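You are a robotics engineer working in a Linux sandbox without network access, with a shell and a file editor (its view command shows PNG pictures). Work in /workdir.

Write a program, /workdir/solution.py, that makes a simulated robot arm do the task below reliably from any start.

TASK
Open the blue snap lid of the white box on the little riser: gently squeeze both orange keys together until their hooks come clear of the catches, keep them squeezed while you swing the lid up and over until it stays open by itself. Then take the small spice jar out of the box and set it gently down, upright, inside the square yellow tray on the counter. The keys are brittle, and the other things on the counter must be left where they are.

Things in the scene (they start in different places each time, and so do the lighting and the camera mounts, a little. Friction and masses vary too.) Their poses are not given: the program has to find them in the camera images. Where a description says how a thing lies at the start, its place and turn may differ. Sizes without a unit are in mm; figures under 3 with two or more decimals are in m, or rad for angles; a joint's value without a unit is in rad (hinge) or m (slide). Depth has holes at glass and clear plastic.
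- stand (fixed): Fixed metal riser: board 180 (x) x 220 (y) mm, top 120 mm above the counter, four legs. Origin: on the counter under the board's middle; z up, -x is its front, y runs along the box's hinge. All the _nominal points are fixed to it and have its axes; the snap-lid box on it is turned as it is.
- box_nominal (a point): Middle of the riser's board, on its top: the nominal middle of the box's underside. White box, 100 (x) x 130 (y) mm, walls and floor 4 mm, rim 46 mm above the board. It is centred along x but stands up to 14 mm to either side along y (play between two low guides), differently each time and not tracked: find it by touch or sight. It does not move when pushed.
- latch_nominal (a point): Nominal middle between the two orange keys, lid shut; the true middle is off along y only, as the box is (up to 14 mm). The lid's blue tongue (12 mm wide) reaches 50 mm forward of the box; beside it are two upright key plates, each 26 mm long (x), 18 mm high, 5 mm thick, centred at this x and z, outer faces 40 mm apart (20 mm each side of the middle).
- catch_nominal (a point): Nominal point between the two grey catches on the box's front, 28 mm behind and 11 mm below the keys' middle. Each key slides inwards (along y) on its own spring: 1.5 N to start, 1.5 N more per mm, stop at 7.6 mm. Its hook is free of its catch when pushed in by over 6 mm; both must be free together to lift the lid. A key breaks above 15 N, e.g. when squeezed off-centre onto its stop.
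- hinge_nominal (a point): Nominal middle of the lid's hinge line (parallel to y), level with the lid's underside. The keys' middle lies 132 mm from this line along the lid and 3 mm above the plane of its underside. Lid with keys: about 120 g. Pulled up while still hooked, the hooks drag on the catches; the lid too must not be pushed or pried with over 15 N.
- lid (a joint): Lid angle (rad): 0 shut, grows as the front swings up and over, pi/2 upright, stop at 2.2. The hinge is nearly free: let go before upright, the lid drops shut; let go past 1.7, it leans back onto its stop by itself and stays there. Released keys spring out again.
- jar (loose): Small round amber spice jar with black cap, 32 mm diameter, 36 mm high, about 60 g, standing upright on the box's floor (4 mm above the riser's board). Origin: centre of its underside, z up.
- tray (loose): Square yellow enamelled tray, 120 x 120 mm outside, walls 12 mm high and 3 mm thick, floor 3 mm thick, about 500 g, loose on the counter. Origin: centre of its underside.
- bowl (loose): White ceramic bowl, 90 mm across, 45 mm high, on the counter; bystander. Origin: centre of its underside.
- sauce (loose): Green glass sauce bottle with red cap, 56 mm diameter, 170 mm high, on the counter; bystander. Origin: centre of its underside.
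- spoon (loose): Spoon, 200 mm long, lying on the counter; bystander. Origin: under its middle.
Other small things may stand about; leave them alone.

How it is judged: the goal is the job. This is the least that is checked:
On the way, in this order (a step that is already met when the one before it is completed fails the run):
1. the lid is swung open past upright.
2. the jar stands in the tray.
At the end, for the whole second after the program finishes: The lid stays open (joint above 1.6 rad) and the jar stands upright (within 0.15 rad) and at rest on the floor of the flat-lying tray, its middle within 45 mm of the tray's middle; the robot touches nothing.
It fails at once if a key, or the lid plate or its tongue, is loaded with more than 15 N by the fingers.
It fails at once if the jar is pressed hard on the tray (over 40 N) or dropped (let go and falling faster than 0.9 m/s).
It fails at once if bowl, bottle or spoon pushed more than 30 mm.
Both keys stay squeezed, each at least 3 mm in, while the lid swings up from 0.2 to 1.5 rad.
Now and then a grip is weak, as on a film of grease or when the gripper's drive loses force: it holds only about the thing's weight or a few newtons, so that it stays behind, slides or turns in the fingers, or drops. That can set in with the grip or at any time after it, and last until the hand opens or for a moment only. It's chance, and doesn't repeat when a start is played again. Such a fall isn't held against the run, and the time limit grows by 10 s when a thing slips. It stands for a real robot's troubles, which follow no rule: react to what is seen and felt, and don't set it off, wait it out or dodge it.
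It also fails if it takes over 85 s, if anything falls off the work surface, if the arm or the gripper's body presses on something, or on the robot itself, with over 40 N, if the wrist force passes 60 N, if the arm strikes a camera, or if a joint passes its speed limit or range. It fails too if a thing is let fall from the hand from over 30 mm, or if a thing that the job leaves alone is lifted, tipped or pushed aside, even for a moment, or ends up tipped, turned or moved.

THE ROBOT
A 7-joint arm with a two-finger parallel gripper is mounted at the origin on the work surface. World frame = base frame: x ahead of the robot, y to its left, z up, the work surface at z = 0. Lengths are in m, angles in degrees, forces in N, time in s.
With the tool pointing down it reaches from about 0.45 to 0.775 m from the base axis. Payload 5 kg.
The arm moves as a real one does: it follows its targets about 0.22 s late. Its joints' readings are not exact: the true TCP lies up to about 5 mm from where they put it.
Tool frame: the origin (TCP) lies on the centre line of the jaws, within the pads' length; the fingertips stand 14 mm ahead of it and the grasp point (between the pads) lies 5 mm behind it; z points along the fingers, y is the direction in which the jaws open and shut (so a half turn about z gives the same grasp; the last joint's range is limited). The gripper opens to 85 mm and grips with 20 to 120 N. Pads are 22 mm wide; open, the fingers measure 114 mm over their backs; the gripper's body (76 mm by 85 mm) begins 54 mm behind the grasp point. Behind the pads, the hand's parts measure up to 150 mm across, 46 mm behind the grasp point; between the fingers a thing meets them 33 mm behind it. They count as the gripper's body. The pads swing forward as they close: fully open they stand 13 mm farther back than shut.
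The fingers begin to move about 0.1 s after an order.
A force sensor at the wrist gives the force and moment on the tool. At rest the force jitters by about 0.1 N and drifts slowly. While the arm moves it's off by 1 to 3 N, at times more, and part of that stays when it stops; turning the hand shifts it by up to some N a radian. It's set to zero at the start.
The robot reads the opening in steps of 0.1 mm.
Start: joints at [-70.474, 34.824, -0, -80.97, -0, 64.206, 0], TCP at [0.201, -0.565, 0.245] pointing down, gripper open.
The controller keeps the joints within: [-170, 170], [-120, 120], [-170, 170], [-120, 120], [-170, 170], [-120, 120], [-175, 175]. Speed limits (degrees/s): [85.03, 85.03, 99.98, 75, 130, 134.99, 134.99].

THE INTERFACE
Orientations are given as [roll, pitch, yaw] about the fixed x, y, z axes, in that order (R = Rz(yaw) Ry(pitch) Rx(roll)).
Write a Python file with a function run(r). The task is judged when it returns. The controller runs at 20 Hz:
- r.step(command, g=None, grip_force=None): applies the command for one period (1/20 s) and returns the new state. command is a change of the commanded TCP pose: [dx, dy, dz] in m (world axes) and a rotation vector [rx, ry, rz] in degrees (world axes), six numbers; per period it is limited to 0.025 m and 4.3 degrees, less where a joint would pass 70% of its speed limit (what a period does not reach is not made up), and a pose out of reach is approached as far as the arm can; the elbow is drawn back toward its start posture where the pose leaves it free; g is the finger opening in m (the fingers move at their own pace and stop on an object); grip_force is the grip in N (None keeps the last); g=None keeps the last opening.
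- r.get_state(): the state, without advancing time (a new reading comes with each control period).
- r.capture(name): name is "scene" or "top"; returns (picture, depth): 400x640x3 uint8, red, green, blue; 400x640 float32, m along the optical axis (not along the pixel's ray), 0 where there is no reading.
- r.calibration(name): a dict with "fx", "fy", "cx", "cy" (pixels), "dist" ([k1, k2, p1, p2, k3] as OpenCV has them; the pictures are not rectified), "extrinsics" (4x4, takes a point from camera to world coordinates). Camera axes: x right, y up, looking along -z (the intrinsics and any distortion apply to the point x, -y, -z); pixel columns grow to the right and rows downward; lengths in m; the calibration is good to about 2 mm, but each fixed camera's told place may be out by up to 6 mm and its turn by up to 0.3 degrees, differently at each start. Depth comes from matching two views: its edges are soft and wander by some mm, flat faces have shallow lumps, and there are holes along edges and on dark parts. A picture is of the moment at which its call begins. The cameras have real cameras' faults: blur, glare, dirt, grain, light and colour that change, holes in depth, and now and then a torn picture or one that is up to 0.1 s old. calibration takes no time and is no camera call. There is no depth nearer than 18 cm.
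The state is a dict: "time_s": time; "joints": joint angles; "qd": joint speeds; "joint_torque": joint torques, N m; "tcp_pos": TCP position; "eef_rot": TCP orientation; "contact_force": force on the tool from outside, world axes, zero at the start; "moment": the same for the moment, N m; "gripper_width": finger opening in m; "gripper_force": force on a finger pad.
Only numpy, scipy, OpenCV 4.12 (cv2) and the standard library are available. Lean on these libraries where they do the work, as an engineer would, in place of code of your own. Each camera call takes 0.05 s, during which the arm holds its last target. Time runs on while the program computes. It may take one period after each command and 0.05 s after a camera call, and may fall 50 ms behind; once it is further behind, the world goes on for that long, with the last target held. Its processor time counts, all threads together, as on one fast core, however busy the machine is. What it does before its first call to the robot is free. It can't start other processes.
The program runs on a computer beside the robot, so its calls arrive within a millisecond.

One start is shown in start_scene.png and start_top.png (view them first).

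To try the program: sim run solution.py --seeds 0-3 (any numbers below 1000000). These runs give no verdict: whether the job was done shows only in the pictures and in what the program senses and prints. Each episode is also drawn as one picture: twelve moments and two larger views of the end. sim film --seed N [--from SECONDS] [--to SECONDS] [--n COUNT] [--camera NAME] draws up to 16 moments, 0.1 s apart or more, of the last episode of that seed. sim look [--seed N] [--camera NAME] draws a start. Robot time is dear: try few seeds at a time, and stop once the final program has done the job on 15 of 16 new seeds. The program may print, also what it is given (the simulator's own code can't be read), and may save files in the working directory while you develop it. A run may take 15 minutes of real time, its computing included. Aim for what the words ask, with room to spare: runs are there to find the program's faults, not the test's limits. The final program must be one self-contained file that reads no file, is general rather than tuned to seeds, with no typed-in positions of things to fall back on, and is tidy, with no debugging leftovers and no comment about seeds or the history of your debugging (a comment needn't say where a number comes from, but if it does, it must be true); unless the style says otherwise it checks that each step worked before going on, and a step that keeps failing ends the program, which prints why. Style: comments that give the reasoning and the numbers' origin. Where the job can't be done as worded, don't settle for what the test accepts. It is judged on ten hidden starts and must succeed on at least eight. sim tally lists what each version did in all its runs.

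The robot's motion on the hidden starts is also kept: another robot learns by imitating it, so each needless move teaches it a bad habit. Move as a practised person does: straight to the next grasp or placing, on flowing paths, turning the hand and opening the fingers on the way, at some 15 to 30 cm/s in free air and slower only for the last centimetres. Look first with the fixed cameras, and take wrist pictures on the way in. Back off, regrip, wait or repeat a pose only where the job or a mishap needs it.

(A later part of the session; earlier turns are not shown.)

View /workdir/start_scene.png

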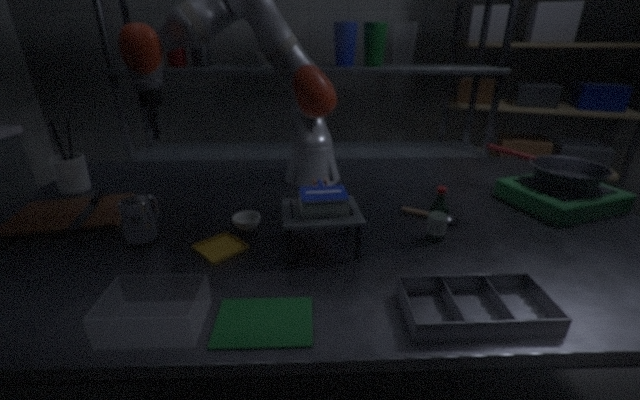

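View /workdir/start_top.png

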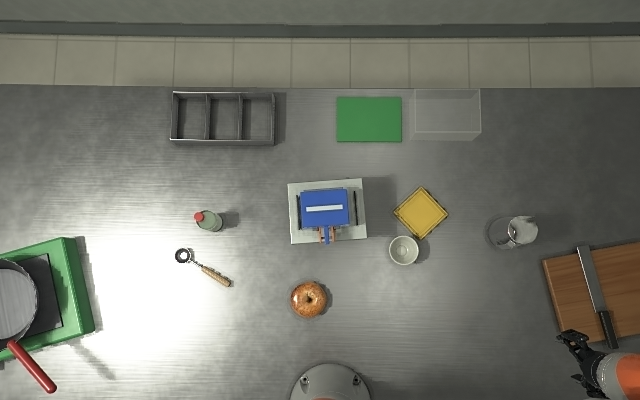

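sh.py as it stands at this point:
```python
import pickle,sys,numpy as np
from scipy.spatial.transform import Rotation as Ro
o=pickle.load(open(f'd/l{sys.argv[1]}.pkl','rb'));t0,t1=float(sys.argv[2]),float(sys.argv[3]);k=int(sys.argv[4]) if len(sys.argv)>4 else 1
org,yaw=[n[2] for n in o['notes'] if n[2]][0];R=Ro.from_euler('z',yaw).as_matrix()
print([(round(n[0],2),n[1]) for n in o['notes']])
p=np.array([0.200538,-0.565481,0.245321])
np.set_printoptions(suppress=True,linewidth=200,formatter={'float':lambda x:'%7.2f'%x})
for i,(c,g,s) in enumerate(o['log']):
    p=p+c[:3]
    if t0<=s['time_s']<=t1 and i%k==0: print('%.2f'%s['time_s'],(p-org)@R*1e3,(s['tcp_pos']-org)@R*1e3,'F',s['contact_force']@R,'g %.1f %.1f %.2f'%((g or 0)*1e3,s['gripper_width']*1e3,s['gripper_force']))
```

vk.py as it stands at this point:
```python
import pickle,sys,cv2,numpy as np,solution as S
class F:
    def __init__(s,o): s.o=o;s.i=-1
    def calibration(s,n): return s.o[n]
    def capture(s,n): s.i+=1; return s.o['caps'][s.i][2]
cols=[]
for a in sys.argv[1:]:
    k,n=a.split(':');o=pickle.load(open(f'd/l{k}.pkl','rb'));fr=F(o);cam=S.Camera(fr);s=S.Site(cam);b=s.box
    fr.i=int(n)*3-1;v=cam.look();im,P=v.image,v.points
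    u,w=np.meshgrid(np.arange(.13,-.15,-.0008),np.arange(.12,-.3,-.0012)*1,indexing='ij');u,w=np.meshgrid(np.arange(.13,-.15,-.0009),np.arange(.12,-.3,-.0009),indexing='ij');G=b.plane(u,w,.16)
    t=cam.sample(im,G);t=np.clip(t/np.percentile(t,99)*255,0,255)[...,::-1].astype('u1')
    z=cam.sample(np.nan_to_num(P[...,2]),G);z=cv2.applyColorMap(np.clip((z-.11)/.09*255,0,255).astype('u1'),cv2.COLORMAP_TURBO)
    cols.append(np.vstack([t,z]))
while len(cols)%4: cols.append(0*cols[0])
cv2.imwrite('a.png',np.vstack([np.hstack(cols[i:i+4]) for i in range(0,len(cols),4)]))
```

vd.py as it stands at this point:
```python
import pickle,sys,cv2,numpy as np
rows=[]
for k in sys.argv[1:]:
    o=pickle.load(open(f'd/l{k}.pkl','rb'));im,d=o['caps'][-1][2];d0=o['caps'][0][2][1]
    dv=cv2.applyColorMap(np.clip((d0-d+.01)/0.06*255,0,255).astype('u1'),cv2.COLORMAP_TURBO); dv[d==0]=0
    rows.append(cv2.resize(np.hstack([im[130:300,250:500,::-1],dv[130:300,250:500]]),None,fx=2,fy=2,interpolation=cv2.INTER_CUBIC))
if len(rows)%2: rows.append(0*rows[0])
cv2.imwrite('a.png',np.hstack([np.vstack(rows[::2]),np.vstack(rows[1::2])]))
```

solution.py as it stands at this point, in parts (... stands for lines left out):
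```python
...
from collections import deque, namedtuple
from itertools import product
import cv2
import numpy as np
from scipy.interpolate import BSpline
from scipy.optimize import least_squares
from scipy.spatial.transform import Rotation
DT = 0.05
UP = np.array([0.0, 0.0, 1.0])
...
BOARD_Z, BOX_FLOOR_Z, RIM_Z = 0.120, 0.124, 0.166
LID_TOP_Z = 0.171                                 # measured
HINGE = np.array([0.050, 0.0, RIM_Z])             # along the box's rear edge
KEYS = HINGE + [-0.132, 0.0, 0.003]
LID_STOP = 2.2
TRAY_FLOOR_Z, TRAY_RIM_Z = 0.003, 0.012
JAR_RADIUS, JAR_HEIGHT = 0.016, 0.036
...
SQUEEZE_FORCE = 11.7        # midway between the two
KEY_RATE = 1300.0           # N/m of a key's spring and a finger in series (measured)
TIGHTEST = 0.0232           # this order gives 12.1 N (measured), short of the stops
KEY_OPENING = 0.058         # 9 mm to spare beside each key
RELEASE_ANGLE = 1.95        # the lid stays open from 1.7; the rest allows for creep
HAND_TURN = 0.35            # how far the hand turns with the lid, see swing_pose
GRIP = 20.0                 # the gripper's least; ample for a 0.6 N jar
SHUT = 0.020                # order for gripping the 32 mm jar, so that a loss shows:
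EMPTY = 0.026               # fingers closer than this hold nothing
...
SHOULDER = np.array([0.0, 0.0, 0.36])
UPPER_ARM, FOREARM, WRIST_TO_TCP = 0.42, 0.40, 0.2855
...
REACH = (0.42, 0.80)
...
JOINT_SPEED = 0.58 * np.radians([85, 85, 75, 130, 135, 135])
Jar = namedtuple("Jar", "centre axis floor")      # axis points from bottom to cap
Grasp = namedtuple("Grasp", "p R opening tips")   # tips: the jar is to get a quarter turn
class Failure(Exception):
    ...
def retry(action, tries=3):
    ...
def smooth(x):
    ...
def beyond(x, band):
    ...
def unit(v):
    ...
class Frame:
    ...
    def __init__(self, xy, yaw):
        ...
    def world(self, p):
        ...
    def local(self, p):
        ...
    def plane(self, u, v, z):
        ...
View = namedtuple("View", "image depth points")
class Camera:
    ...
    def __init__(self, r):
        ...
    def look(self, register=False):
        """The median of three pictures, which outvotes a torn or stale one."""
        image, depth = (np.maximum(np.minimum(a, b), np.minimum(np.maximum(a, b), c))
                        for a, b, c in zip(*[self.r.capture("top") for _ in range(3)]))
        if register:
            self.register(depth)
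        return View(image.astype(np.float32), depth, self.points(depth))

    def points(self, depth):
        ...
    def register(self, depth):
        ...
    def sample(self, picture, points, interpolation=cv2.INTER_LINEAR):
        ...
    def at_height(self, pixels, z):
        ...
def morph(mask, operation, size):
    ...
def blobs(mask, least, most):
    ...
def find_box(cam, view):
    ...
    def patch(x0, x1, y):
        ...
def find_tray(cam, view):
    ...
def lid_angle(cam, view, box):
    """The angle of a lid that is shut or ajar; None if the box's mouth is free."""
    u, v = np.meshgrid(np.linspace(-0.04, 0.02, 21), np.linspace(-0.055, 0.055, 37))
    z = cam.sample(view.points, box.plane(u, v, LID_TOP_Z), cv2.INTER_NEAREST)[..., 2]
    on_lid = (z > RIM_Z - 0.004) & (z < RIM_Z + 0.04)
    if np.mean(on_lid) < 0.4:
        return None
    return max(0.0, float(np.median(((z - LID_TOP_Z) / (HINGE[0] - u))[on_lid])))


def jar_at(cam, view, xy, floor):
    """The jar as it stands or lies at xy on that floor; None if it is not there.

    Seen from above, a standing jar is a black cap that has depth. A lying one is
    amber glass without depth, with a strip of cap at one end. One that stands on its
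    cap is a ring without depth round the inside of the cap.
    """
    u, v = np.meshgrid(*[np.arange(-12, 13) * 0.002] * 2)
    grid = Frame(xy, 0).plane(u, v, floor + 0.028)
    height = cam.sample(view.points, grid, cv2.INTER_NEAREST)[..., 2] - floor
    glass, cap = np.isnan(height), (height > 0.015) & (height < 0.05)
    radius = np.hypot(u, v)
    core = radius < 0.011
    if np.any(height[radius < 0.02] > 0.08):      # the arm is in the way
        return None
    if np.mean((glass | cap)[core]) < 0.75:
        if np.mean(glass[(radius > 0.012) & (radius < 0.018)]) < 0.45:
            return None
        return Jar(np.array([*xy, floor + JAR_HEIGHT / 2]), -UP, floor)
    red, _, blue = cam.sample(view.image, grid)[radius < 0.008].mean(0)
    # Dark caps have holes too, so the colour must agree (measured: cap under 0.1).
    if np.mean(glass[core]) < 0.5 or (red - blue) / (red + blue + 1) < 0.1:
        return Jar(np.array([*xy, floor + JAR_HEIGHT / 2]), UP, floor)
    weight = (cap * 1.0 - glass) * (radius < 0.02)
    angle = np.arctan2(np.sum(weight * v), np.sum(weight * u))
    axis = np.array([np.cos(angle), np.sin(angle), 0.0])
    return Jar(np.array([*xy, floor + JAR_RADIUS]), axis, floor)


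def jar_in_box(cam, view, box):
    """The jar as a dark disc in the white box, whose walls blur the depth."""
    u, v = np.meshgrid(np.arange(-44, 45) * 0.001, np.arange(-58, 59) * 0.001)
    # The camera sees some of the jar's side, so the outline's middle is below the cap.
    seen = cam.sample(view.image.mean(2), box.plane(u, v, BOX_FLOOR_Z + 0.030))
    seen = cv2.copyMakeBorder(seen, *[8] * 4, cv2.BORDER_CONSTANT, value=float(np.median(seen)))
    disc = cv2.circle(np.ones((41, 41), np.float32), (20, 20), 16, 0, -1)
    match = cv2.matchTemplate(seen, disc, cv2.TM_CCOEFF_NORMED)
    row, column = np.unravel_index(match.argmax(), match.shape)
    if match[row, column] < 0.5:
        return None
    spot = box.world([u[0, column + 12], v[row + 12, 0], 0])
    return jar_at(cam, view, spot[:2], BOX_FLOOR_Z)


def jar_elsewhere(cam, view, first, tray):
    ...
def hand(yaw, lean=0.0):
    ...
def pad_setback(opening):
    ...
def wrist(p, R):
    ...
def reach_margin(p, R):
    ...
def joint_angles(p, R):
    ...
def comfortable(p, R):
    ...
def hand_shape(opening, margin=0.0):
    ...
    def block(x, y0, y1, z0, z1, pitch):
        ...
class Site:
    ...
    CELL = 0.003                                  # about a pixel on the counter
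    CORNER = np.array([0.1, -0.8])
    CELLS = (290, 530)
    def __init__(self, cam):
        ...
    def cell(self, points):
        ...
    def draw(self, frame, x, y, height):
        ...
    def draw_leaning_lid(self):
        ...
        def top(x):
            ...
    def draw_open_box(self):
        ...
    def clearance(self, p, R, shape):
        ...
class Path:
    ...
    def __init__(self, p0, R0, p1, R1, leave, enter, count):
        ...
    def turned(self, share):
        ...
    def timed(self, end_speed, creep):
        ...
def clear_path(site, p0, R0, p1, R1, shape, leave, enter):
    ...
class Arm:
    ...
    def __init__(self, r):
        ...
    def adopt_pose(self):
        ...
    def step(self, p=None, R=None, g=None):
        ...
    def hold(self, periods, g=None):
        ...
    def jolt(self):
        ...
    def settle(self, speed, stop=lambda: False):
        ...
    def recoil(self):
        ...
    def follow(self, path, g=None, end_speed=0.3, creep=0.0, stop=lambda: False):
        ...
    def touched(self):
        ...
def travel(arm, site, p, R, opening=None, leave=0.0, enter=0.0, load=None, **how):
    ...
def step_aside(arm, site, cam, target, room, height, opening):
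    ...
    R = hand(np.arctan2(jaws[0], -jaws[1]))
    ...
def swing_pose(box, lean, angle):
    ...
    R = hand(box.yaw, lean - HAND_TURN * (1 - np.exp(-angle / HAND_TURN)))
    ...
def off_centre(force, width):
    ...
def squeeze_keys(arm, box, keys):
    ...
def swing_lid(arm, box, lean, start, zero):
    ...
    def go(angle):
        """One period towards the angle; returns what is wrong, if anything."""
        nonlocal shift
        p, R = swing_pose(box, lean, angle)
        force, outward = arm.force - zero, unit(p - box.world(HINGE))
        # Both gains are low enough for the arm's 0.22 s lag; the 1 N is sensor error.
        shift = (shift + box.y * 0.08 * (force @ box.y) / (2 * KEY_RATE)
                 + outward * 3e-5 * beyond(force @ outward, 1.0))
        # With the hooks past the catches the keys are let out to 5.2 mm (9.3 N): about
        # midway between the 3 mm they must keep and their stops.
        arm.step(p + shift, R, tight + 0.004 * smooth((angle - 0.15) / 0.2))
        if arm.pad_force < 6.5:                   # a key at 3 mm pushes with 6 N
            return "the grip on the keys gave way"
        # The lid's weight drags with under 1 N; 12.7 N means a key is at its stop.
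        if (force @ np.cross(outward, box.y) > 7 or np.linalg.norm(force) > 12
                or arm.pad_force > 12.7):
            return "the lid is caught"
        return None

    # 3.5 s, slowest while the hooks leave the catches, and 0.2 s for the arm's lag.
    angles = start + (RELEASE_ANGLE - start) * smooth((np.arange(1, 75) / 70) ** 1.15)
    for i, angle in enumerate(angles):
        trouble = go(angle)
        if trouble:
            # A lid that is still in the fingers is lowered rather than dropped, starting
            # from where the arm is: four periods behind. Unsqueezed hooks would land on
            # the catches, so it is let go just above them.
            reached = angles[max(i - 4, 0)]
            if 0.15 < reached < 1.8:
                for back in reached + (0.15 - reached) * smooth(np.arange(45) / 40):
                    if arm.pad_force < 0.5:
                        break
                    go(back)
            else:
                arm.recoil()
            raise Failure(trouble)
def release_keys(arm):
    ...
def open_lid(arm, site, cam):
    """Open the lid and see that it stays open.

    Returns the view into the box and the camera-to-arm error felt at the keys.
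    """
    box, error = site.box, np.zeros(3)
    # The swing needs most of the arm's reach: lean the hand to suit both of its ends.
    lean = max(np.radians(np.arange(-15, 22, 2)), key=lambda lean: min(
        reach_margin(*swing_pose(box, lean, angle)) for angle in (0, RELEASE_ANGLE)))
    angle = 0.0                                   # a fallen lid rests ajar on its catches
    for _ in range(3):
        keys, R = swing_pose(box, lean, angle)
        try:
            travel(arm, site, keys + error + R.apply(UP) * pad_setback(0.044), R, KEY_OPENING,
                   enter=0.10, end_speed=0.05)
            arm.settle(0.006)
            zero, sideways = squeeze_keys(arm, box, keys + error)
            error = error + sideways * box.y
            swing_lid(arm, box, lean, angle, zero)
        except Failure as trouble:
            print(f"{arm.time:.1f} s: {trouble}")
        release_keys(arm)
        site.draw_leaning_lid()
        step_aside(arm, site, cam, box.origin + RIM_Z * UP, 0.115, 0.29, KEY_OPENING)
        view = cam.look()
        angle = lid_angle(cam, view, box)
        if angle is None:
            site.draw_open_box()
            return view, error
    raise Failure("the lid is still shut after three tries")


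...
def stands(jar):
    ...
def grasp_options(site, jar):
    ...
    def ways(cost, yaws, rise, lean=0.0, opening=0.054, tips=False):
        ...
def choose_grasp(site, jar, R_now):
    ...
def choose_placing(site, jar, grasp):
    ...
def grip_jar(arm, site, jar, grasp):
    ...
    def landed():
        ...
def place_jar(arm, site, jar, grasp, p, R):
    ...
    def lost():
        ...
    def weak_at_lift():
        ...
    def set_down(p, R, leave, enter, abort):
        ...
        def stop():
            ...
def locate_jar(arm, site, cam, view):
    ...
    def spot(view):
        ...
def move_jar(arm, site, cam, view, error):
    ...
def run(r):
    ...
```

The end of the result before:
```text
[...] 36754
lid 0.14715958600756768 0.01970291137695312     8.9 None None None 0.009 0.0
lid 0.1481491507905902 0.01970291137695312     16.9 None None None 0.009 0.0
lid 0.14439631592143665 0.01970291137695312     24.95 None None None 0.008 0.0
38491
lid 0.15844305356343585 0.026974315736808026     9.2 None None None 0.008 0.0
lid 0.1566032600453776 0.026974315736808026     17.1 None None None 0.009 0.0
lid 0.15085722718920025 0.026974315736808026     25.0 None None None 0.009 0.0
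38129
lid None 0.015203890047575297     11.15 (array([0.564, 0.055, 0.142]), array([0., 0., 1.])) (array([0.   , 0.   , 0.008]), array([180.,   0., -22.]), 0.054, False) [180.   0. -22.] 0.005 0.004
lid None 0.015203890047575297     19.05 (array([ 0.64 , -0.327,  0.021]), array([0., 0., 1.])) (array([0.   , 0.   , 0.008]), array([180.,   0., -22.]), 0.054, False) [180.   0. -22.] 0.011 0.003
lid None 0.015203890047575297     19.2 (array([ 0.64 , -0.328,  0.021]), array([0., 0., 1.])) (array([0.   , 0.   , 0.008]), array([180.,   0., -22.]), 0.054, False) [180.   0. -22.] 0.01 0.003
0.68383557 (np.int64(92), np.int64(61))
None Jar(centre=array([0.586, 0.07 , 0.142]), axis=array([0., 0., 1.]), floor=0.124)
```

```bash
cd /workdir; python3 - <<'E'
s=open('solution.py').read()
def rep(a,b):
    global s
    assert s.count(a)==1,a
    s=s.replace(a,b)
rep('''    row, column = np.unravel_index(match.argmax(), match.shape)
    if match[row, column] < 0.5:
        return None
    spot = box.world([u[0, column + 12], v[row + 12, 0], 0])
    return jar_at(cam, view, spot[:2], BOX_FLOOR_Z)
''','''    # A shadow in a corner can match as well; the depth tells which peak is the jar.
    peaks = np.argwhere((match == cv2.dilate(match, np.ones((21, 21)))) & (match > 0.45))
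    for row, column in sorted(peaks, key=lambda peak: -match[tuple(peak)]):
        spot = box.world([u[0, column + 12], v[row + 12, 0], 0])
        jar = jar_at(cam, view, spot[:2], BOX_FLOOR_Z)
        if jar:
            return jar
    return None
''')
rep('''        angle = lid_angle(cam, view, box)
        if angle is None:
            site.draw_open_box()
            return view, error
''','''        angle = lid_angle(cam, view, box)
        if angle is None:
            site.draw_open_box()
            return view, error
        angle = max(0.0, angle - lid_angle(cam, site.first, box))     # less the depth's lumps
''')
rep("return max(0.0, float(np.median(((z - LID_TOP_Z) / (HINGE[0] - u))[on_lid])))","return np.median(((z - LID_TOP_Z) / (HINGE[0] - u))[on_lid])")
open('solution.py','w').write(s)
E
cat > t3.py <<'E'
exec(open('off.py').read().split('for f in')[0])
src=open('solution.py').read().replace("    # Dark caps have","    LOG.append((np.mean(glass[core]),np.mean(cap[core]),(red-blue)/(red+blue+1)))\n    # Dark caps have")
LOG=[];exec(src)
for f in sorted(glob.glob('d/l*.pkl')):
  o=pickle.load(open(f,'rb'));fr=F(o);cam=Camera(fr);s=Site(cam);g=np.median(s.first.image[abs(s.first.points[...,2])<.02],0)
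  while fr.i<len(o['caps'])-3:
    v=cam.look();j=jar_in_box(cam,v,s.box) or jar_elsewhere(cam,v,s.first,s.tray)
    if j: print(f,s.box.local(j.centre),j.axis,np.array(LOG[-1]),'cast %.2f'%((g[0]-g[2])/(g[0]+g[2])))
E
python3 t3.py
```

```text
d/l37700.pkl [-0.019  0.01   0.142] [0. 0. 1.] [0.    1.    0.048] cast 0.00
d/l37700.pkl [-0.019  0.009  0.142] [0. 0. 1.] [0.    1.    0.044] cast 0.00
d/l37700.pkl [ 0.01  -0.228  0.021] [0. 0. 1.] [0.    1.    0.102] cast 0.00
d/l37847.pkl [-0.025  0.     0.142] [0. 0. 1.] [0.031 0.969 0.115] cast 0.06
d/l37847.pkl [ 0.11  -0.357  0.021] [0. 0. 1.] [0.    1.    0.306] cast 0.06
d/l37847.pkl [ 0.109 -0.358  0.021] [0. 0. 1.] [0.052 0.948 0.269] cast 0.06
d/l38062.pkl [-0.028  0.001  0.142] [0. 0. 1.] [0.   1.   0.08] cast 0.00
d/l38062.pkl [-0.029  0.014  0.14 ] [-0.248  0.969  0.   ] [0.608 0.392 0.245] cast 0.00
d/l38062.pkl [-0.028  0.013  0.14 ] [-0.115  0.993  0.   ] [0.639 0.361 0.309] cast 0.00
d/l38062.pkl [-0.028  0.013  0.14 ] [-0.156  0.988  0.   ] [0.639 0.361 0.312] cast 0.00
d/l38065.pkl [-0.018 -0.012  0.142] [0. 0. 1.] [0.    1.    0.002] cast -0.02
d/l38065.pkl [-0.377 -0.249  0.021] [0. 0. 1.] [0.    1.    0.049] cast -0.02
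d/l38065.pkl [-0.376 -0.248  0.021] [0. 0. 1.] [0.    1.    0.044] cast -0.02
d/l38129.pkl [-0.018  0.009  0.142] [0. 0. 1.] [ 0.     1.    -0.042] cast -0.02
d/l38129.pkl [ 0.198 -0.316  0.021] [0. 0. 1.] [0.278 0.722 0.109] cast -0.02
d/l38129.pkl [ 0.198 -0.317  0.021] [0. 0. 1.] [0.    1.    0.098] cast -0.02
d/l38896.pkl [-0.012  0.009  0.142] [0. 0. 1.] [0.052 0.948 0.117] cast 0.06
d/l38896.pkl [ 0.124 -0.298  0.015] [0.41  0.912 0.   ] [0.948 0.052 0.41 ] cast 0.06
d/l38896.pkl [ 0.13  -0.298  0.014] [0.455 0.891 0.   ] [0.948 0.052 0.396] cast 0.06
d/l38896.pkl [ 0.13  -0.298  0.014] [0.4   0.916 0.   ] [0.948 0.052 0.405] cast 0.06
d/l38896.pkl [ 0.317 -0.475  0.019] [0.465 0.885 0.   ] [0.948 0.052 0.476] cast 0.06
d/l38896.pkl [ 0.317 -0.476  0.019] [0.483 0.876 0.   ] [0.979 0.021 0.487] cast 0.06
d/l38896.pkl [ 0.317 -0.475  0.019] [0.514 0.857 0.   ] [0.938 0.062 0.503] cast 0.06
d/l38896.pkl [ 0.317 -0.475  0.019] [0.528 0.849 0.   ] [0.938 0.062 0.485] cast 0.06
d/l38896.pkl [ 0.316 -0.485  0.021] [0. 0. 1.] [0.    1.    0.136] cast 0.06
d/l39200.pkl [-0.011  0.003  0.142] [0. 0. 1.] [0.    1.    0.007] cast 0.02
d/l39200.pkl [-0.01   0.013  0.142] [0. 0. 1.] [ 0.     1.    -0.002] cast 0.02
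d/l39200.pkl [ 0.11  -0.384  0.021] [0. 0. 1.] [ 0.     1.    -0.008] cast 0.02
d/l39539.pkl [-0.027 -0.003  0.142] [0. 0. 1.] [0.    1.    0.061] cast 0.02
d/l39539.pkl [-0.067 -0.254  0.019] [ 0.696 -0.718  0.   ] [1.    0.    0.435] cast 0.02
d/l39539.pkl [-0.067 -0.254  0.019] [ 0.696 -0.718  0.   ] [1.    0.    0.391] cast 0.02
d/l39539.pkl [-0.09  -0.227  0.019] [0.723 0.691 0.   ] [0.959 0.041 0.476] cast 0.02
d/l39539.pkl [-0.09  -0.227  0.019] [0.722 0.691 0.   ] [0.897 0.103 0.454] cast 0.02
d/l39539.pkl [-0.077 -0.214  0.019] [ 0.493 -0.87   0.   ] [0.969 0.031 0.42 ] cast 0.02
d/l39539.pkl [-0.077 -0.214  0.019] [ 0.513 -0.858  0.   ] [0.969 0.031 0.453] cast 0.02
d/l39539.pkl [-0.069 -0.224  0.019] [ 0.403 -0.915  0.   ] [0.969 0.031 0.475] cast 0.02
d/l39539.pkl [-0.069 -0.224  0.019] [ 0.433 -0.901  0.   ] [0.938 0.062 0.461] cast 0.02
d/l39539.pkl [-0.083 -0.218  0.021] [0. 0. 1.] [0.    1.    0.111] cast 0.02
d/l40473.pkl [-0.013  0.011  0.142] [0. 0. 1.] [ 0.    1.   -0.02] cast 0.04
d/l40473.pkl [-0.012  0.013  0.14 ] [0.022 1.    0.   ] [1.    0.    0.131] cast 0.04
d/l40473.pkl [-0.012  0.023  0.142] [0. 0. 1.] [0.619 0.381 0.056] cast 0.04
d/l40473.pkl [-0.012  0.023  0.14 ] [0.088 0.996 0.   ] [0.619 0.381 0.142] cast 0.04
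d/l40473.pkl [-0.012  0.023  0.142] [0. 0. 1.] [0.619 0.381 0.063] cast 0.04
d/l40738.pkl [-0.017 -0.01   0.142] [0. 0. 1.] [0.    1.    0.095] cast 0.00
d/l40738.pkl [-0.242 -0.131  0.021] [0. 0. 1.] [0.   1.   0.13] cast 0.00
d/l40738.pkl [-0.242 -0.131  0.021] [0. 0. 1.] [0.031 0.969 0.127] cast 0.00
d/l40987.pkl [-0.02   0.002  0.142] [0. 0. 1.] [0.    1.    0.027] cast 0.00
d/l40987.pkl [-0.142 -0.275  0.017] [-0.724  0.69   0.   ] [0.948 0.052 0.151] cast 0.00
d/l40987.pkl [-0.142 -0.275  0.017] [-0.753  0.658  0.   ] [0.948 0.052 0.163] cast 0.00
d/l40987.pkl [-0.332 -0.291  0.019] [0.188 0.982 0.   ] [0.887 0.113 0.337] cast 0.00
d/l40987.pkl [-0.333 -0.291  0.019] [0.122 0.993 0.   ] [0.887 0.113 0.337] cast 0.00
d/l40987.pkl [-0.334 -0.298  0.021] [0. 0. 1.] [0.    1.    0.052] cast 0.00
d/l41034.pkl [-0.02   0.01   0.142] [0. 0. 1.] [0.    1.    0.081] cast 0.05
d/l41034.pkl [-0.013 -0.227  0.018] [0.883 0.469 0.   ] [0.876 0.124 0.22 ] cast 0.05
d/l41034.pkl [-0.013 -0.227  0.018] [0.877 0.481 0.   ] [0.887 0.113 0.223] cast 0.05
```

```bash
cd /workdir; python3 - <<'E'
s=open('solution.py').read()
def rep(a,b):
    global s
    assert s.count(a)==1,a
    s=s.replace(a,b)
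a=s.index("    red, _, blue = cam.sample");b=s.index("def jar_in_box")
s=s[:a]+'''    if np.mean(glass[core]) < 0.5:                # measured: under 0.3 or over 0.6
        return Jar(np.array([*xy, floor + JAR_HEIGHT / 2]), UP, floor)
    # The glass lies about 4 mm off the jar's middle, away from the cap.
    body = grid[glass & (radius < 0.024)].mean(0)
    strip = cap & (np.linalg.norm(grid - body, axis=2) < 0.021)
    if not strip.any():
        return None
    axis = unit(grid[strip].mean(0) - body)
    return Jar(np.array([*(body + 0.004 * axis)[:2], floor + JAR_RADIUS]), axis, floor)


'''+s[b:]
rep("np.arange(-12, 13) * 0.002","np.arange(-14, 15) * 0.002")
rep('''        image, depth = (np.maximum(np.minimum(a, b), np.minimum(np.maximum(a, b), c))
                        for a, b, c in zip(*[self.r.capture("top") for _ in range(3)]))
''','''        images, depths = zip(*[self.r.capture("top") for _ in range(3)])
        image, depth = (np.maximum(np.minimum(a, b), np.minimum(np.maximum(a, b), c))
                        for a, b, c in (images, depths))
        # Holes on dark parts come and go; only lasting ones, as at glass, are kept.
        depth = np.where(depth > 0, depth, np.max(depths, axis=0))
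''')
open('solution.py','w').write(s)
E
sed -i 's/"    # Dark caps have"/"    if np.mean(glass[core]) < 0.5"/; s/,(red-blue)\/(red+blue+1)))\\n    # Dark caps have/))\\n    if np.mean(glass[core]) < 0.5/' t3.py; python3 t3.py | grep -v '\[0. 0. 1.\] \[0\. ';  AT=swing_lid G=0.05 DROP="(0.8,2.2)" ./go 16,17; DROP="(0.4,0.9)" ./go 8,15,18
```

```text
d/l38062.pkl [-0.029  0.008  0.14 ] [-0.391  0.92  -0.   ] [0.608 0.392] cast 0.00
d/l38062.pkl [-0.028  0.007  0.14 ] [-0.343  0.939 -0.   ] [0.639 0.361] cast 0.00
d/l38062.pkl [-0.028  0.007  0.14 ] [-0.259  0.966 -0.   ] [0.639 0.361] cast 0.00
d/l38129.pkl [ 0.198 -0.316  0.021] [0. 0. 1.] [0.01 0.99] cast -0.02
d/l38896.pkl [ 0.124 -0.298  0.015] [0.284 0.959 0.   ] [0.948 0.052] cast 0.06
d/l38896.pkl [ 0.129 -0.299  0.014] [0.342 0.94  0.   ] [0.928 0.072] cast 0.06
d/l38896.pkl [ 0.128 -0.299  0.014] [0.333 0.943 0.   ] [0.948 0.052] cast 0.06
d/l38896.pkl [ 0.315 -0.475  0.019] [0.367 0.93  0.   ] [0.948 0.052] cast 0.06
d/l38896.pkl [ 0.315 -0.475  0.019] [0.291 0.957 0.   ] [0.979 0.021] cast 0.06
d/l38896.pkl [ 0.315 -0.475  0.019] [0.328 0.945 0.   ] [0.938 0.062] cast 0.06
d/l38896.pkl [ 0.315 -0.475  0.019] [0.345 0.939 0.   ] [0.938 0.062] cast 0.06
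d/l39539.pkl [-0.091 -0.227  0.019] [0.659 0.753 0.   ] [0.959 0.041] cast 0.02
d/l39539.pkl [-0.091 -0.227  0.019] [0.675 0.738 0.   ] [0.897 0.103] cast 0.02
d/l39539.pkl [-0.078 -0.213  0.019] [ 0.451 -0.893  0.   ] [0.969 0.031] cast 0.02
d/l39539.pkl [-0.077 -0.213  0.019] [ 0.439 -0.898  0.   ] [0.969 0.031] cast 0.02
d/l39539.pkl [-0.07  -0.222  0.019] [ 0.461 -0.887  0.   ] [0.959 0.041] cast 0.02
d/l39539.pkl [-0.069 -0.222  0.019] [ 0.507 -0.862  0.   ] [0.959 0.041] cast 0.02
d/l40473.pkl [-0.011  0.016  0.14 ] [ 0.156  0.988 -0.   ] [1. 0.] cast 0.04
d/l40473.pkl [-0.011  0.017  0.14 ] [ 0.139  0.99  -0.   ] [0.619 0.381] cast 0.04
d/l40473.pkl [-0.011  0.017  0.14 ] [ 0.175  0.985 -0.   ] [0.619 0.381] cast 0.04
d/l40473.pkl [-0.011  0.017  0.14 ] [ 0.139  0.99  -0.   ] [0.619 0.381] cast 0.04
d/l40987.pkl [-0.142 -0.274  0.017] [-0.751  0.66   0.   ] [0.948 0.052] cast 0.00
d/l40987.pkl [-0.142 -0.275  0.017] [-0.79   0.614  0.   ] [0.948 0.052] cast 0.00
d/l40987.pkl [-0.333 -0.291  0.019] [0.143 0.99  0.   ] [0.887 0.113] cast 0.00
d/l40987.pkl [-0.333 -0.292  0.019] [0.174 0.985 0.   ] [0.887 0.113] cast 0.00
d/l41034.pkl [-0.014 -0.228  0.018] [0.855 0.518 0.   ] [0.876 0.124] cast 0.05
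d/l41034.pkl [-0.014 -0.228  0.018] [0.844 0.537 0.   ] [0.887 0.113] cast 0.05
seed 16: ran (29.65 s)
  peaks (forces smoothed over 0.04 s; joint_speed as a share of its limit): {'wrist_N': 7.77, 'joint_speed': 0.58}
  printed:
    box [0.487 0.199] 26 tray [ 0.591 -0.401]
    8.2 s: the grip on the keys gave way
    Trying again: the arm could not follow its path
    jar 20.1s box [-0.028  0.008  0.142] tray [0.56  0.241] axis [0. 0. 1.]
    jar 28.4s box [-0.162 -0.585  0.021] tray [ 0.003 -0.002] axis [0. 0. 1.]
    Done: the lid is open and the jar stands in the tray.
    squee 1.9s F3 dy-0.9 | relea 0.4s F4 | step_ 1.9s F2 | squee 1.9s F2 dy-0.4 | swing 3.7s F3 Fy1.5 pad9.2-11.7 | relea 0.4s F2 | step_ 1.7s F2 | grip_ 2.1s F6 | place 4.7s F8 z29.5 pad6 | step_ 1.3s F2
    log 36754 t 28.35 drop 2.062476336434801
seed 17: ran (29.45 s)
  peaks (forces smoothed over 0.04 s; joint_speed as a share of its limit): {'wrist_N': 12.46, 'joint_speed': 0.57}
  printed:
    box [0.519 0.101] 8 tray [ 0.439 -0.227]
    7.0 s: the grip on the keys gave way
    10.0 s: the arm could not follow its path
    jar 20.8s box [-0.015 -0.013  0.142] tray [0.198 0.251] axis [0. 0. 1.]
    jar 28.1s box [-0.123 -0.314  0.021] tray [ 0. -0.] axis [0. 0. 1.]
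    Done: the lid is open and the jar stands in the tray.
    squee 1.9s F1 dy0.0 | relea 0.4s F4 | step_ 1.2s F2 | relea 0.1s F0 | step_ 1.1s F2 | squee 1.9s F2 dy-0.1 | swing 3.7s F3 Fy1.3 pad9.2-11.7 | relea 0.4s F2 | step_ 1.7s F2 | grip_ 2.1s F6 | place 3.9s F8 z28.4 pad7 | step_ 1.3s F2
    log 38491 t 28.15 drop 1.1219351187243287
seed 16 drawn, picture: /workdir/pics/film_38_16.png
seed 17 drawn, picture: /workdir/pics/film_38_17.png
2 run
seed 8: ran (26.6 s)
  peaks (forces smoothed over 0.04 s; joint_speed as a share of its limit): {'wrist_N': 5.25, 'joint_speed': 0.58}
  printed:
    box [0.508 0.057] -5 tray [ 0.428 -0.159]
    jar 11.4s box [-0.028  0.001  0.142] tray [0.193 0.116] axis [0. 0. 1.]
    14.8 s: the jar slipped out of the fingers
    Stopped: the jar is nowhere to be seen.
    squee 1.9s F2 dy0.6 | swing 3.7s F4 Fy2.1 pad9.3-11.8 | relea 0.4s F2 | step_ 1.7s F2 | grip_ 2.1s F7 | step_ 1.2s F3
    log 38062 t 25.3 drop 0.7713090370393039
seed 15: ran (26.8 s)
  peaks (forces smoothed over 0.04 s; joint_speed as a share of its limit): {'wrist_N': 5.02, 'joint_speed': 0.57}
  printed:
    box [0.505 0.097] -33 tray [ 0.393 -0.243]
    jar 11.7s box [-0.02   0.01   0.142] tray [0.204 0.313] axis [0. 0. 1.]
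    15.2 s: the jar slipped out of the fingers
    Stopped: the jar is nowhere to be seen.
    squee 1.9s F3 dy0.9 | swing 3.7s F4 Fy2.6 pad9.3-11.7 | relea 0.4s F2 | step_ 1.7s F3 | grip_ 2.2s F6 | step_ 1.1s F4
    log 41034 t 25.5 drop 0.7399390528899443
seed 18: ran (25.36 s, 0.06 s of it while the program computed)
  peaks (forces smoothed over 0.04 s; joint_speed as a share of its limit): {'wrist_N': 10.26, 'joint_speed': 0.55}
  printed:
    box [0.643 0.089] -14 tray [ 0.548 -0.269]
    jar 11.2s box [-0.019 -0.009  0.142] tray [0.284 0.222] axis [0. 0. 1.]
    14.8 s: the jar slipped out of the fingers
    jar 16.3s box [-0.013 -0.191  0.015] tray [0.14  0.111] axis [0. 0. 1.]
    jar 24.0s box [-0.004 -0.373  0.021] tray [-0.001 -0.003] axis [0. 0. 1.]
    Done: the lid is open and the jar stands in the tray.
    squee 1.9s F2 dy0.2 | swing 3.7s F5 Fy3.0 pad9.3-11.8 | relea 0.4s F3 | step_ 1.2s F2 | grip_ 2.1s F3 | step_ 1.2s F4 | grip_ 2.5s F4 | place 3.8s F7 z26.0 pad7 | step_ 1.3s F2
    log 41152 t 24.0 drop 0.8404599969235784
seed 8 drawn, picture: /workdir/pics/film_41_8.png
seed 15 drawn, picture: /workdir/pics/film_41_15.png
seed 18 drawn, picture: /workdir/pics/film_41_18.png
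3 run
```

```bash
cd /workdir; python3 sh.py 38491 8.3 10.2 | cut -c1-70; python3 sh.py 36754 8.1 9.6 | cut -c1-70; python3 vk.py 38062:2 38062:3 41034:2 41034:3; cp a.png b.png; python3 vd.py 38062 41034
```

View /workdir/a.png

```text
[(0.0, 'Site'), (0.15, 'box'), (3.7, 'squeeze_keys'), (5.6, 'swing_lid
8.30 [ -11.89 -136.53  288.89] [ -20.17 -106.82  285.04] F [  -0.11   
8.35 [ -10.87 -139.11  289.65] [ -17.01 -115.01  287.77] F [  -1.01   
8.40 [ -10.41 -140.28  290.00] [ -14.36 -121.96  290.03] F [   0.25   
8.45 [ -10.41 -140.28  290.00] [ -12.24 -127.58  291.83] F [  -1.13   
8.50 [ -10.41 -140.28  290.00] [ -10.69 -131.83  293.17] F [  -0.32   
8.70 [ -10.94 -138.98  289.97] [  -8.07 -138.88  295.38] F [  -0.06   
8.75 [ -12.08 -136.16  289.90] [  -7.91 -139.33  295.55] F [  -0.30   
8.80 [ -13.87 -131.76  289.75] [  -7.93 -139.21  295.64] F [   0.01   
8.85 [ -16.31 -125.77  289.51] [  -8.34 -138.35  295.67] F [   0.15   
8.90 [ -19.41 -118.22  289.11] [  -9.19 -136.40  295.60] F [  -0.48   
8.95 [ -23.16 -109.09  288.46] [ -10.42 -133.21  295.54] F [  -0.55   
9.00 [ -27.59  -98.41  287.46] [ -12.23 -128.69  295.36] F [   0.23   
9.05 [ -32.69  -86.25  285.92] [ -14.63 -122.69  295.04] F [   1.05   
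9.10 [ -38.04  -73.66  283.78] [ -17.59 -115.20  294.50] F [   0.18   
9.15 [ -43.41  -61.22  280.94] [ -21.15 -106.24  293.64] F [  -0.25   
9.20 [ -48.81  -49.04  277.19] [ -25.22  -96.08  292.39] F [  -0.16   
9.25 [ -54.18  -37.29  272.25] [ -29.68  -85.10  290.62] F [   0.24   
9.30 [ -59.46  -26.29  265.72] [ -34.42  -73.65  288.22] F [   0.20   
9.35 [ -64.45  -16.65  257.23] [ -39.35  -62.05  285.03] F [   0.49   
9.40 [ -68.54   -9.64  247.62] [ -44.37  -50.60  280.79] F [  -0.65   
9.45 [ -68.54   -9.64  247.62] [ -49.36  -39.75  275.32] F [  -0.41   
9.50 [ -68.54   -9.64  247.62] [ -54.07  -30.26  269.16] F [  -1.15   
9.55 [ -68.54   -9.64  247.62] [ -57.88  -23.15  264.02] F [  -1.18   
9.60 [ -68.54   -9.64  247.62] [ -60.59  -18.31  260.36] F [  -1.46   
9.65 [ -68.54   -9.64  247.62] [ -62.41  -15.16  257.89] F [  -0.84   
9.70 [ -68.54   -9.64  247.62] [ -63.59  -13.13  256.29] F [  -0.50   
9.75 [ -68.54   -9.64  247.62] [ -64.35  -11.81  255.25] F [  -0.33   
9.80 [ -68.54   -9.64  247.62] [ -64.85  -10.99  254.58] F [  -0.40   
9.85 [ -68.54   -9.64  247.62] [ -65.17  -10.48  254.15] F [  -0.20   
9.90 [ -68.54   -9.64  247.62] [ -65.36  -10.16  253.89] F [  -0.52   
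9.95 [ -68.54   -9.64  247.62] [ -65.48   -9.96  253.72] F [  -0.61   
10.00 [ -68.54   -9.64  247.62] [ -65.56   -9.83  253.62] F [  -0.49  
10.05 [ -68.54   -9.64  247.62] [ -65.60   -9.76  253.56] F [  -0.31  
10.10 [ -68.34   -9.64  248.92] [ -65.63   -9.71  253.52] F [  -0.43  
10.15 [ -67.89   -9.69  251.85] [ -65.67   -9.68  253.57] F [  -0.48  
10.20 [ -67.04  -10.17  256.43] [ -65.62   -9.67  253.97] F [  -0.45  
[(0.0, 'Site'), (0.15, 'box'), (3.95, 'squeeze_keys'), (5.85, 'swing_l
8.10 [  13.80   -1.28  295.86] [  -7.95   -1.31  286.52] F [   2.46   
8.15 [  -7.66   -1.30  287.42] [  -2.74   -1.34  288.96] F [  -0.21   
8.20 [  -7.95   -1.30  286.63] [   1.67   -1.32  290.97] F [   3.57   
8.25 [  -8.08   -1.30  286.28] [   3.55   -1.28  291.63] F [   1.60   
8.30 [  -8.09   -1.30  286.26] [   4.04   -1.28  291.69] F [   1.00   
8.35 [  -8.09   -1.30  286.26] [   4.09   -1.29  291.54] F [   0.69   
8.40 [  -8.09   -1.30  286.26] [   4.04   -1.29  291.35] F [   0.45   
8.45 [  -8.09   -1.30  286.26] [   3.94   -1.30  291.20] F [   0.54   
8.50 [  -8.09   -1.30  286.26] [   3.87   -1.30  291.09] F [   0.39   
8.55 [  -8.09   -1.30  286.26] [   3.82   -1.30  291.01] F [   0.46   
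8.60 [  -7.63   -1.30  287.51] [   3.79   -1.30  290.96] F [   0.38   
8.65 [  -7.63   -1.30  287.51] [   3.76   -1.30  291.00] F [   0.34   
8.70 [  -7.63   -1.30  287.51] [   3.86   -1.30  291.23] F [   0.46   
8.75 [  -7.63   -1.30  287.51] [   3.96   -1.31  291.49] F [   0.65   
8.80 [  -7.63   -1.30  287.51] [   4.04   -1.30  291.70] F [   0.68   
8.85 [  -7.63   -1.30  287.51] [   4.09   -1.30  291.85] F [   0.78   
8.90 [  -7.63   -1.30  287.51] [   4.12   -1.30  291.94] F [   0.54   
8.95 [  -7.63   -1.30  287.51] [   4.15   -1.30  292.01] F [   0.81   
9.00 [  -7.63   -1.30  287.51] [   4.16   -1.30  292.05] F [   0.81   
9.05 [  -7.63   -1.30  287.51] [   4.17   -1.30  292.08] F [   0.66   
9.10 [  -7.63   -1.30  287.51] [   4.18   -1.30  292.10] F [   0.58   
9.15 [  -7.63   -1.30  287.51] [   4.18   -1.30  292.11] F [   0.53   
9.20 [  -7.63   -1.30  287.51] [   4.18   -1.30  292.11] F [   0.65   
9.25 [  -7.17   -1.30  288.75] [   4.19   -1.30  292.12] F [   0.54   
9.30 [  -6.16   -1.23  291.48] [   4.20   -1.30  292.19] F [   0.67   
9.35 [  -4.65   -0.62  295.76] [   4.34   -1.30  292.59] F [   0.35   
9.40 [  -3.08    2.34  300.93] [   4.72   -1.26  293.66] F [   0.06   
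9.45 [  -2.51    9.21  304.63] [   5.41   -0.97  295.63] F [   0.48   
9.50 [  -3.00   18.59  306.27] [   6.36    0.11  298.44] F [   0.08   
9.55 [  -4.20   29.75  306.57] [   7.28    2.75  301.57] F [   1.28   
9.60 [  -5.94   42.43  305.91] [   7.89    7.39  304.39] F [   1.45
```

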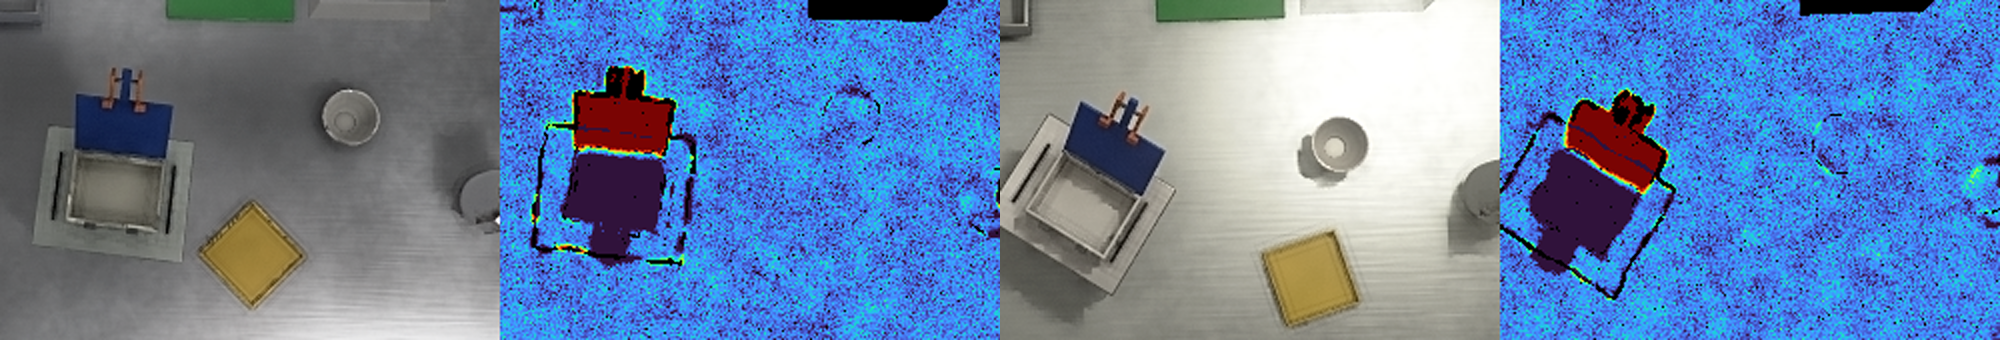

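```bash
cd /workdir; python3 - <<'E'
s=open('solution.py').read()
a=s.index("            # A lid that is still in the fingers is lowered");b=s.index("            raise Failure(trouble)")
s=s[:a]+'''            # A lid that is still in the fingers is taken back rather than dropped. Hooks
            # that are out would land on the catches, so it is let go just above them.
            if 0.2 < angle < 1.8:
                for back in np.maximum(angles[i::-1], 0.2):
                    if arm.pad_force > 0.5:
                        go(back)
            else:
                arm.recoil()
'''+s[b:]
open('solution.py','w').write(s)
E
sim film --seed 8 --from 14.3 --to 17.3 --n 9 --camera scene; sim film --seed 15 --from 14.7 --to 17.7 --n 9 --camera scene
```

View /workdir/pics/film_41_8.png

View /workdir/pics/film_41_15.png

```text
picture: /workdir/pics/part_0_8.png
picture: /workdir/pics/part_1_15.png
```

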